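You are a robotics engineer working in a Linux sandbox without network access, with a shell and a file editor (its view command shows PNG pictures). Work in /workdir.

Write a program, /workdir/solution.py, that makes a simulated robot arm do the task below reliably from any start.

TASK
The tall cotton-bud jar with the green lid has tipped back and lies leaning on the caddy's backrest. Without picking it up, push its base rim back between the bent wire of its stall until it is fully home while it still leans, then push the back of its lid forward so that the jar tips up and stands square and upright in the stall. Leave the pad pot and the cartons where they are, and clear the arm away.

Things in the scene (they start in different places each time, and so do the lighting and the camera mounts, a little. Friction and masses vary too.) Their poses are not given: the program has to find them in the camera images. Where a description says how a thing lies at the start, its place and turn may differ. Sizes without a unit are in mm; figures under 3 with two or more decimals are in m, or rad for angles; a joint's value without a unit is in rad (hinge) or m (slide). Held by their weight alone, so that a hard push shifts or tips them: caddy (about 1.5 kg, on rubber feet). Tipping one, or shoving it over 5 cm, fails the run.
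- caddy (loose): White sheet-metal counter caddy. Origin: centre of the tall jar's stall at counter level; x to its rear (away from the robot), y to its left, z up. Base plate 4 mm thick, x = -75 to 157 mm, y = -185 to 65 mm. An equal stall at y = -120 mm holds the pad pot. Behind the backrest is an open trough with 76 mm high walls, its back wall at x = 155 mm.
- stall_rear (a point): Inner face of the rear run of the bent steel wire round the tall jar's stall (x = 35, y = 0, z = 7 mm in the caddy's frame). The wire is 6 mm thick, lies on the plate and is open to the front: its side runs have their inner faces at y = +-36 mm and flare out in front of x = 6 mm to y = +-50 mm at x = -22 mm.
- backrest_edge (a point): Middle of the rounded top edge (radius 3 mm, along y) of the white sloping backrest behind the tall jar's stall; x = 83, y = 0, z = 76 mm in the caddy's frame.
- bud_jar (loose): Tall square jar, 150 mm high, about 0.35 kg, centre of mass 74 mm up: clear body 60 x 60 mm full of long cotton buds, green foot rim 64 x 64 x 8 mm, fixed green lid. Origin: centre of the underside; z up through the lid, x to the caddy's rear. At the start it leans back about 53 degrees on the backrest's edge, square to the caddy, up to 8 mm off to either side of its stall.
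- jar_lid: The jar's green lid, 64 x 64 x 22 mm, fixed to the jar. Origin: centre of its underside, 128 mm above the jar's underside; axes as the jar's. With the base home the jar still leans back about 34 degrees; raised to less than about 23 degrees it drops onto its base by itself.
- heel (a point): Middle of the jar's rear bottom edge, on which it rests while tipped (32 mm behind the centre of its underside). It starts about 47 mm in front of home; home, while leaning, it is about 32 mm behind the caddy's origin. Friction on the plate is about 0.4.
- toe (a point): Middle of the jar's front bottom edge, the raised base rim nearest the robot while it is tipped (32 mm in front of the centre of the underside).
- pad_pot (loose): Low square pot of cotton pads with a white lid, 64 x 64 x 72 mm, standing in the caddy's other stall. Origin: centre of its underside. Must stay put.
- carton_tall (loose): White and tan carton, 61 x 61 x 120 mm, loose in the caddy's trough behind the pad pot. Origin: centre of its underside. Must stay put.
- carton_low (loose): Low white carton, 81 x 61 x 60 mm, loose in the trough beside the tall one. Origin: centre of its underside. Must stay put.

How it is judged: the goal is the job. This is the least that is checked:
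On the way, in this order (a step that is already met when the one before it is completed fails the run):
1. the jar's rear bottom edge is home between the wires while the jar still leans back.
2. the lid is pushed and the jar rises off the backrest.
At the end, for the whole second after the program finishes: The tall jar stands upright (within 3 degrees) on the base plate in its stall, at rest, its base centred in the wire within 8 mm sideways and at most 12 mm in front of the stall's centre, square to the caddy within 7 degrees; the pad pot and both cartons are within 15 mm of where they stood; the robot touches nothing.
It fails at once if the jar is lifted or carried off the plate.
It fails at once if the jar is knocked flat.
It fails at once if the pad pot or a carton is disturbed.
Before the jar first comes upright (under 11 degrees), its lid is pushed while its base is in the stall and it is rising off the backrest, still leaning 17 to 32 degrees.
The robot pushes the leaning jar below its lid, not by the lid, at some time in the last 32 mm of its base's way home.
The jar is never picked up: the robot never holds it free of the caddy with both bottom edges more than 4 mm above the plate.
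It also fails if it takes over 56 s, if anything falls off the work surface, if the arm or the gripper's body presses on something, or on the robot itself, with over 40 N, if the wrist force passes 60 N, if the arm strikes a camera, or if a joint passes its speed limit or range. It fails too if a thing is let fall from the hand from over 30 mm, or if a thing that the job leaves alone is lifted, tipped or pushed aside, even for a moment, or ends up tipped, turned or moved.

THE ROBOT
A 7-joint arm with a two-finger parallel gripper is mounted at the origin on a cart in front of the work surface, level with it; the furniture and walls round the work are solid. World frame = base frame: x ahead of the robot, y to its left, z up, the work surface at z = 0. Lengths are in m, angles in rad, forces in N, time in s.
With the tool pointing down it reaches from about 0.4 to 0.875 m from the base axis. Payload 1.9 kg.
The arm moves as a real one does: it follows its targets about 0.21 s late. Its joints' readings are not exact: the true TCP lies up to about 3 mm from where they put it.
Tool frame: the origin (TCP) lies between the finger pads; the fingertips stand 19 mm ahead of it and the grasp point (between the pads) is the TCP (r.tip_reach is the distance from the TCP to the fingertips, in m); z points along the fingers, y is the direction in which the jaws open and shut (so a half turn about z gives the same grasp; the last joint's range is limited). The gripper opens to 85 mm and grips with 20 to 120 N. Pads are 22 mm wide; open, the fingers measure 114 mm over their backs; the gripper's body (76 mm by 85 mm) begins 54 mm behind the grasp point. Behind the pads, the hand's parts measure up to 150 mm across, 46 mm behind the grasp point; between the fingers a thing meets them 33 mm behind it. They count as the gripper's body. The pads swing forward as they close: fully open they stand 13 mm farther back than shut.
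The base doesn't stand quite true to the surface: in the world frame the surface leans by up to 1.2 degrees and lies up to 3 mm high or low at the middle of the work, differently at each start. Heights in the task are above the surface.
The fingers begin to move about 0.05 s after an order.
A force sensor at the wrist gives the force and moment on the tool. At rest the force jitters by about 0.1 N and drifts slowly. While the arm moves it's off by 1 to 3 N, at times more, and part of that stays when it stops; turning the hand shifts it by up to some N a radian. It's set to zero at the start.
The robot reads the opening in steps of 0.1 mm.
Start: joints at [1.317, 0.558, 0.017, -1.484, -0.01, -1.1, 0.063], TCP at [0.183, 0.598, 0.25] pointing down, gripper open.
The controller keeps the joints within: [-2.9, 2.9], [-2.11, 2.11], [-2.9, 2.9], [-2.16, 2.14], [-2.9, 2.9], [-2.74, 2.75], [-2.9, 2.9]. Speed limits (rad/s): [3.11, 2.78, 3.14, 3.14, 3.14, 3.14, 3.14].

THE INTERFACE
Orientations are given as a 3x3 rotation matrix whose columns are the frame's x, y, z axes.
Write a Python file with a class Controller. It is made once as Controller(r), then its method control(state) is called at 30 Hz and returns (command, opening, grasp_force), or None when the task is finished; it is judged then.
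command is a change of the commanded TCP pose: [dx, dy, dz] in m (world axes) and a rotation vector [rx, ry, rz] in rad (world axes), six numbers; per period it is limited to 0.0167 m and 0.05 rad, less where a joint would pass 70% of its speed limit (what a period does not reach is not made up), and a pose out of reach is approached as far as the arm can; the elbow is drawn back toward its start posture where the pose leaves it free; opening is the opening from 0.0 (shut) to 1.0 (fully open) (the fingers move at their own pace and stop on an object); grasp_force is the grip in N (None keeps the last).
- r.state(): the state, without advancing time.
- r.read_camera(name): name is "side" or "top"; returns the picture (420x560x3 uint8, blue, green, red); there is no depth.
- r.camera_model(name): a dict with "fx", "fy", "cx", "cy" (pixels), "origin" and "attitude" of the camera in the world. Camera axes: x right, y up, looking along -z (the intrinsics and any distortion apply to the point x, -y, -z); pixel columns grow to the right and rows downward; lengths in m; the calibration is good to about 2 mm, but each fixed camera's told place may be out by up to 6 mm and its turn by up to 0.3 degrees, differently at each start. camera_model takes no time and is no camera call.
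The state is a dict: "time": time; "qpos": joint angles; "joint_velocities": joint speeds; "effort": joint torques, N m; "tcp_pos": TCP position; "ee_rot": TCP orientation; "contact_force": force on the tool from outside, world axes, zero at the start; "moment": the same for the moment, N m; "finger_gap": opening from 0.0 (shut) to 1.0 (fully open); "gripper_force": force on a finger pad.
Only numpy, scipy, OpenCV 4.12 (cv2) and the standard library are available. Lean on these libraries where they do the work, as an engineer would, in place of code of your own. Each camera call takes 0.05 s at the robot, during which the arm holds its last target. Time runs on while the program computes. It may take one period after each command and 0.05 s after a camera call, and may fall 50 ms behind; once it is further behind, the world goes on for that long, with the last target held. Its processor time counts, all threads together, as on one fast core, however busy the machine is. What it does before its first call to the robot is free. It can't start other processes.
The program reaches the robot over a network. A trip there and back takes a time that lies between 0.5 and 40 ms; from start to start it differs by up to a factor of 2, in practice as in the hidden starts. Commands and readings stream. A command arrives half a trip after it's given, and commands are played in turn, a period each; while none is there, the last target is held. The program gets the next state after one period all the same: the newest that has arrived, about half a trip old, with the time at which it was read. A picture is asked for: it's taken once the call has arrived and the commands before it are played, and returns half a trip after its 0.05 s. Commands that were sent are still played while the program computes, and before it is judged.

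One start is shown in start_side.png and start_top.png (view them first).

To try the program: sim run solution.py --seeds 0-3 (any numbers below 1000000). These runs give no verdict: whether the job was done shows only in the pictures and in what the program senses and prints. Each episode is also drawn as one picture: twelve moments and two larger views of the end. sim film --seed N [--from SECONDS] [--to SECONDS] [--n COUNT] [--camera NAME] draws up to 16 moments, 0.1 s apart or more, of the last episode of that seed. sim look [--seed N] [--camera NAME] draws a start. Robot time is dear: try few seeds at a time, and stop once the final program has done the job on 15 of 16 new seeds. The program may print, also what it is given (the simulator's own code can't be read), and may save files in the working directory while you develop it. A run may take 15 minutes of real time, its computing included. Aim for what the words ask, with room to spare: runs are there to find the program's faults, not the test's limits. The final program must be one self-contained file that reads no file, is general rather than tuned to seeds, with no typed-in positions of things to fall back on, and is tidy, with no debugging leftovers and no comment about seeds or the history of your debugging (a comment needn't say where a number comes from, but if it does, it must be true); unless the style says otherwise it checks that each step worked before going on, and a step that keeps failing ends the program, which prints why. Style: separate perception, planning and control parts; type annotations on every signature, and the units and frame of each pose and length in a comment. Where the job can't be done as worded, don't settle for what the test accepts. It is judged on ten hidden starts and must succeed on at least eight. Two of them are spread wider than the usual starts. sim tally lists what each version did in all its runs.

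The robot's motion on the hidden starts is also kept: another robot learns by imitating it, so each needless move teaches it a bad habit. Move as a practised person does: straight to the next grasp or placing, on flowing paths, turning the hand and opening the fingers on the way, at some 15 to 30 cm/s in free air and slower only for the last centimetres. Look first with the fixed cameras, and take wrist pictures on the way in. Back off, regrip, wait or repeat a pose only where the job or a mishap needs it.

View /workdir/start_side.png

View /workdir/start_top.png

```bash
cd /workdir; ls -la; sim --help; sim run --help; sim look --help; sim film --help; nproc; python3 -V; python3 -m pip list
```

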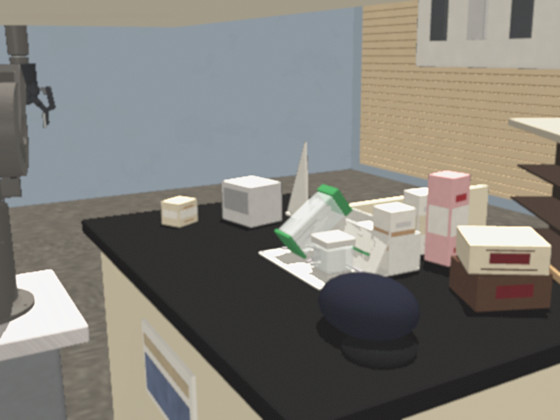

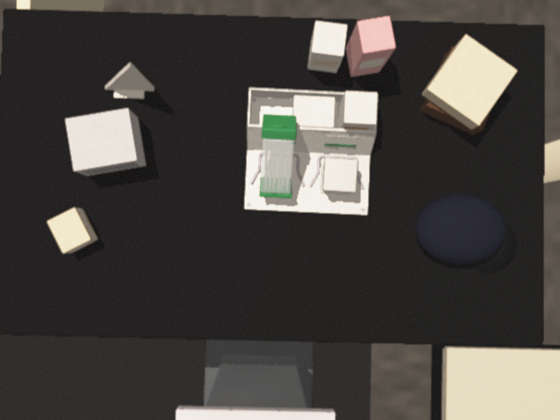

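```text
total 592
drwxr-xr-x  3 agent agent   4096 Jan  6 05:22 .
drwxr-xr-x 23 root  root    4096 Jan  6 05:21 ..
drwxr-xr-x  2 agent agent   4096 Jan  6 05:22 pics
-rw-r--r--  1 agent agent 261864 Jan  1  1970 start_side.png
-rw-r--r--  1 agent agent 330474 Jan  1  1970 start_top.png
usage: sim [-h] {run,look,film,tally} ...

positional arguments:
  {run,look,film,tally}

options:
  -h, --help            show this help message and exit
usage: sim run [-h] [--seeds SEEDS] [--film] program

positional arguments:
  program

options:
  -h, --help     show this help message and exit
  --seeds SEEDS
  --film
usage: sim look [-h] [--seed SEED] [--camera CAMERA]

options:
  -h, --help       show this help message and exit
  --seed SEED
  --camera CAMERA
usage: sim film [-h] [--seed SEED] [--from START] [--to STOP] [--n N]
                [--camera CAMERA]

options:
  -h, --help       show this help message and exit
  --seed SEED
  --from START
  --to STOP
  --n N
  --camera CAMERA
4
Python 3.13.15
python3.13: No module named pip
```

```bash
cd /workdir; mkdir -p data; cat > probe.py <<'E'
import numpy as np, cv2, pickle, os, time
class Controller:
    def __init__(s, r):
        s.r=r
        d={}
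        for n in ('top','side'):
            d[n]=r.read_camera(n); d[n+'_m']=r.camera_model(n)
        d['state']=r.state(); d['tip']=r.tip_reach
        k=len(os.listdir('data'))
        pickle.dump(d,open('data/p%03d_%d.pkl'%(k,os.getpid()),'wb'))
        print(d['top_m'],d['side_m'],d['state'],d['tip'],[a for a in dir(r) if not a.startswith('_')])
    def control(s,st): return None
E
sim run probe.py --seeds 0-1; ls data pics; sim tally
```

```text
seed 0: ran (1.41 s)
  peaks (forces smoothed over 0.04 s; joint_speed as a share of its limit): {'wrist_N': 0.21, 'joint_speed': 0.0}
  printed:
    {'fx': 688.6527669504321, 'fy': 688.6527669504321, 'cx': 277.4370538533031, 'cy': 204.13946257008897, 'origin': array([ 0.49108614, -0.01669068,  1.40462781]), 'attitude': array([[ 0.00267938,  0.99744816, -0.07134418],
           [-0.99995138,  0.00199538, -0.00965689],
           [-0.00948989,  0.07136659,  0.99740501]])} {'fx': 640.4213781544037, 'fy': 640.4213781544037, 'cx': 281.42197862168246, 'cy': 210.64766473515186, 'origin': array([-0.06830492, -1.13782185,  0.4020051 ]), 'attitude': array([[ 0.8625901 ,  0.14271252, -0.48535704],
           [-0.5050757 ,  0.188074  , -0.84233409],
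           [-0.02892858,  0.97173109,  0.23431139]])} {'time': 0.1083, 'qpos': array([ 1.31718787,  0.55800471,  0.01738607, -1.48480767, -0.01019256,
           -1.09956096,  0.06257069]), 'joint_velocities': array([ 0.00236382, -0.00800307,  0.0021401 , -0.00201656,  0.00027561,
           -0.00117797, -0.00248761]), 'effort': array([-7.34346571e-02, -7.21573893e+01, -2.54685690e+00,  2.01098598e+01,
           -7.24776028e-01, -3.55518325e-02,  7.28878469e-03]), 'tcp_pos': array([0.18265746, 0.59746752, 0.24995587]), 'ee_rot': array([[ 2.92443046e-01,  9.56282900e-01, -2.84022816e-04],
           [ 9.56282687e-01, -2.92443172e-01, -6.42812149e-04],
           [-6.97770799e-04, -8.36201593e-05, -9.99999753e-01]]), 'contact_force': array([-0.06222588, -0.0473594 ,  0.27917983]), 'moment': array([-0.00849071, -0.00673646, -0.00189237]), 'gripper_force': 0.0, 'finger_gap': 0.999519906323185} 0.019 ['Unreachable', 'camera_model', 'read_camera', 'state', 'tip_reach']
seed 1: ran (1.41 s)
  peaks (forces smoothed over 0.04 s; joint_speed as a share of its limit): {'wrist_N': 0.1, 'joint_speed': 0.0}
  printed:
    {'fx': 688.6527669504321, 'fy': 688.6527669504321, 'cx': 277.4370538533031, 'cy': 204.13946257008897, 'origin': array([ 0.51352508, -0.01021463,  1.398387  ]), 'attitude': array([[-0.01919213,  0.99934831, -0.03057144],
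           [-0.99979055, -0.0189653 ,  0.00769232],
           [ 0.00710751,  0.03071267,  0.99950298]])} {'fx': 640.4213781544037, 'fy': 640.4213781544037, 'cx': 281.42197862168246, 'cy': 210.64766473515186, 'origin': array([-0.04355952, -1.12780473,  0.44611086]), 'attitude': array([[ 0.86721348,  0.16186573, -0.47089306],
           [-0.4973455 ,  0.23550993, -0.83497457],
           [-0.02425378,  0.95829774,  0.28474058]])} {'time': 0.1083, 'qpos': array([ 1.31720479,  0.55814055,  0.01739579, -1.48487095, -0.0101763 ,
           -1.09960391,  0.06261759]), 'joint_velocities': array([-3.16543502e-03, -8.90114413e-03,  6.55843970e-06,  8.53392073e-04,
           -2.59982731e-03, -1.69704385e-03,  1.57423316e-03]), 'effort': array([-8.78333862e-01, -7.17736591e+01, -2.70435495e+00,  2.03156746e+01,
           -7.48233476e-01,  3.73042448e-04, -3.33795198e-03]), 'tcp_pos': array([0.18262578, 0.59742445, 0.2498474 ]), 'ee_rot': array([[ 2.92470273e-01,  9.56274546e-01, -3.62095484e-04],
           [ 9.56274152e-01, -2.92470483e-01, -8.72924853e-04],
           [-9.40658059e-04, -9.09579811e-05, -9.99999553e-01]]), 'contact_force': array([0.04194523, 0.03682427, 0.04759856]), 'moment': array([-0.00124882, -0.00571243, -0.00841192]), 'gripper_force': 0.0, 'finger_gap': 0.999519906323185} 0.019 ['Unreachable', 'camera_model', 'read_camera', 'state', 'tip_reach']
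2 run
data:
p000_863.pkl
p001_862.pkl

pics:
version 1, probe.py: 2 runs, on seeds 0-1; peak wrist force 0 N, highest fall 0 mm, largest shift of a thing to be left alone 0 mm
The program as it stands hasn't run.
```

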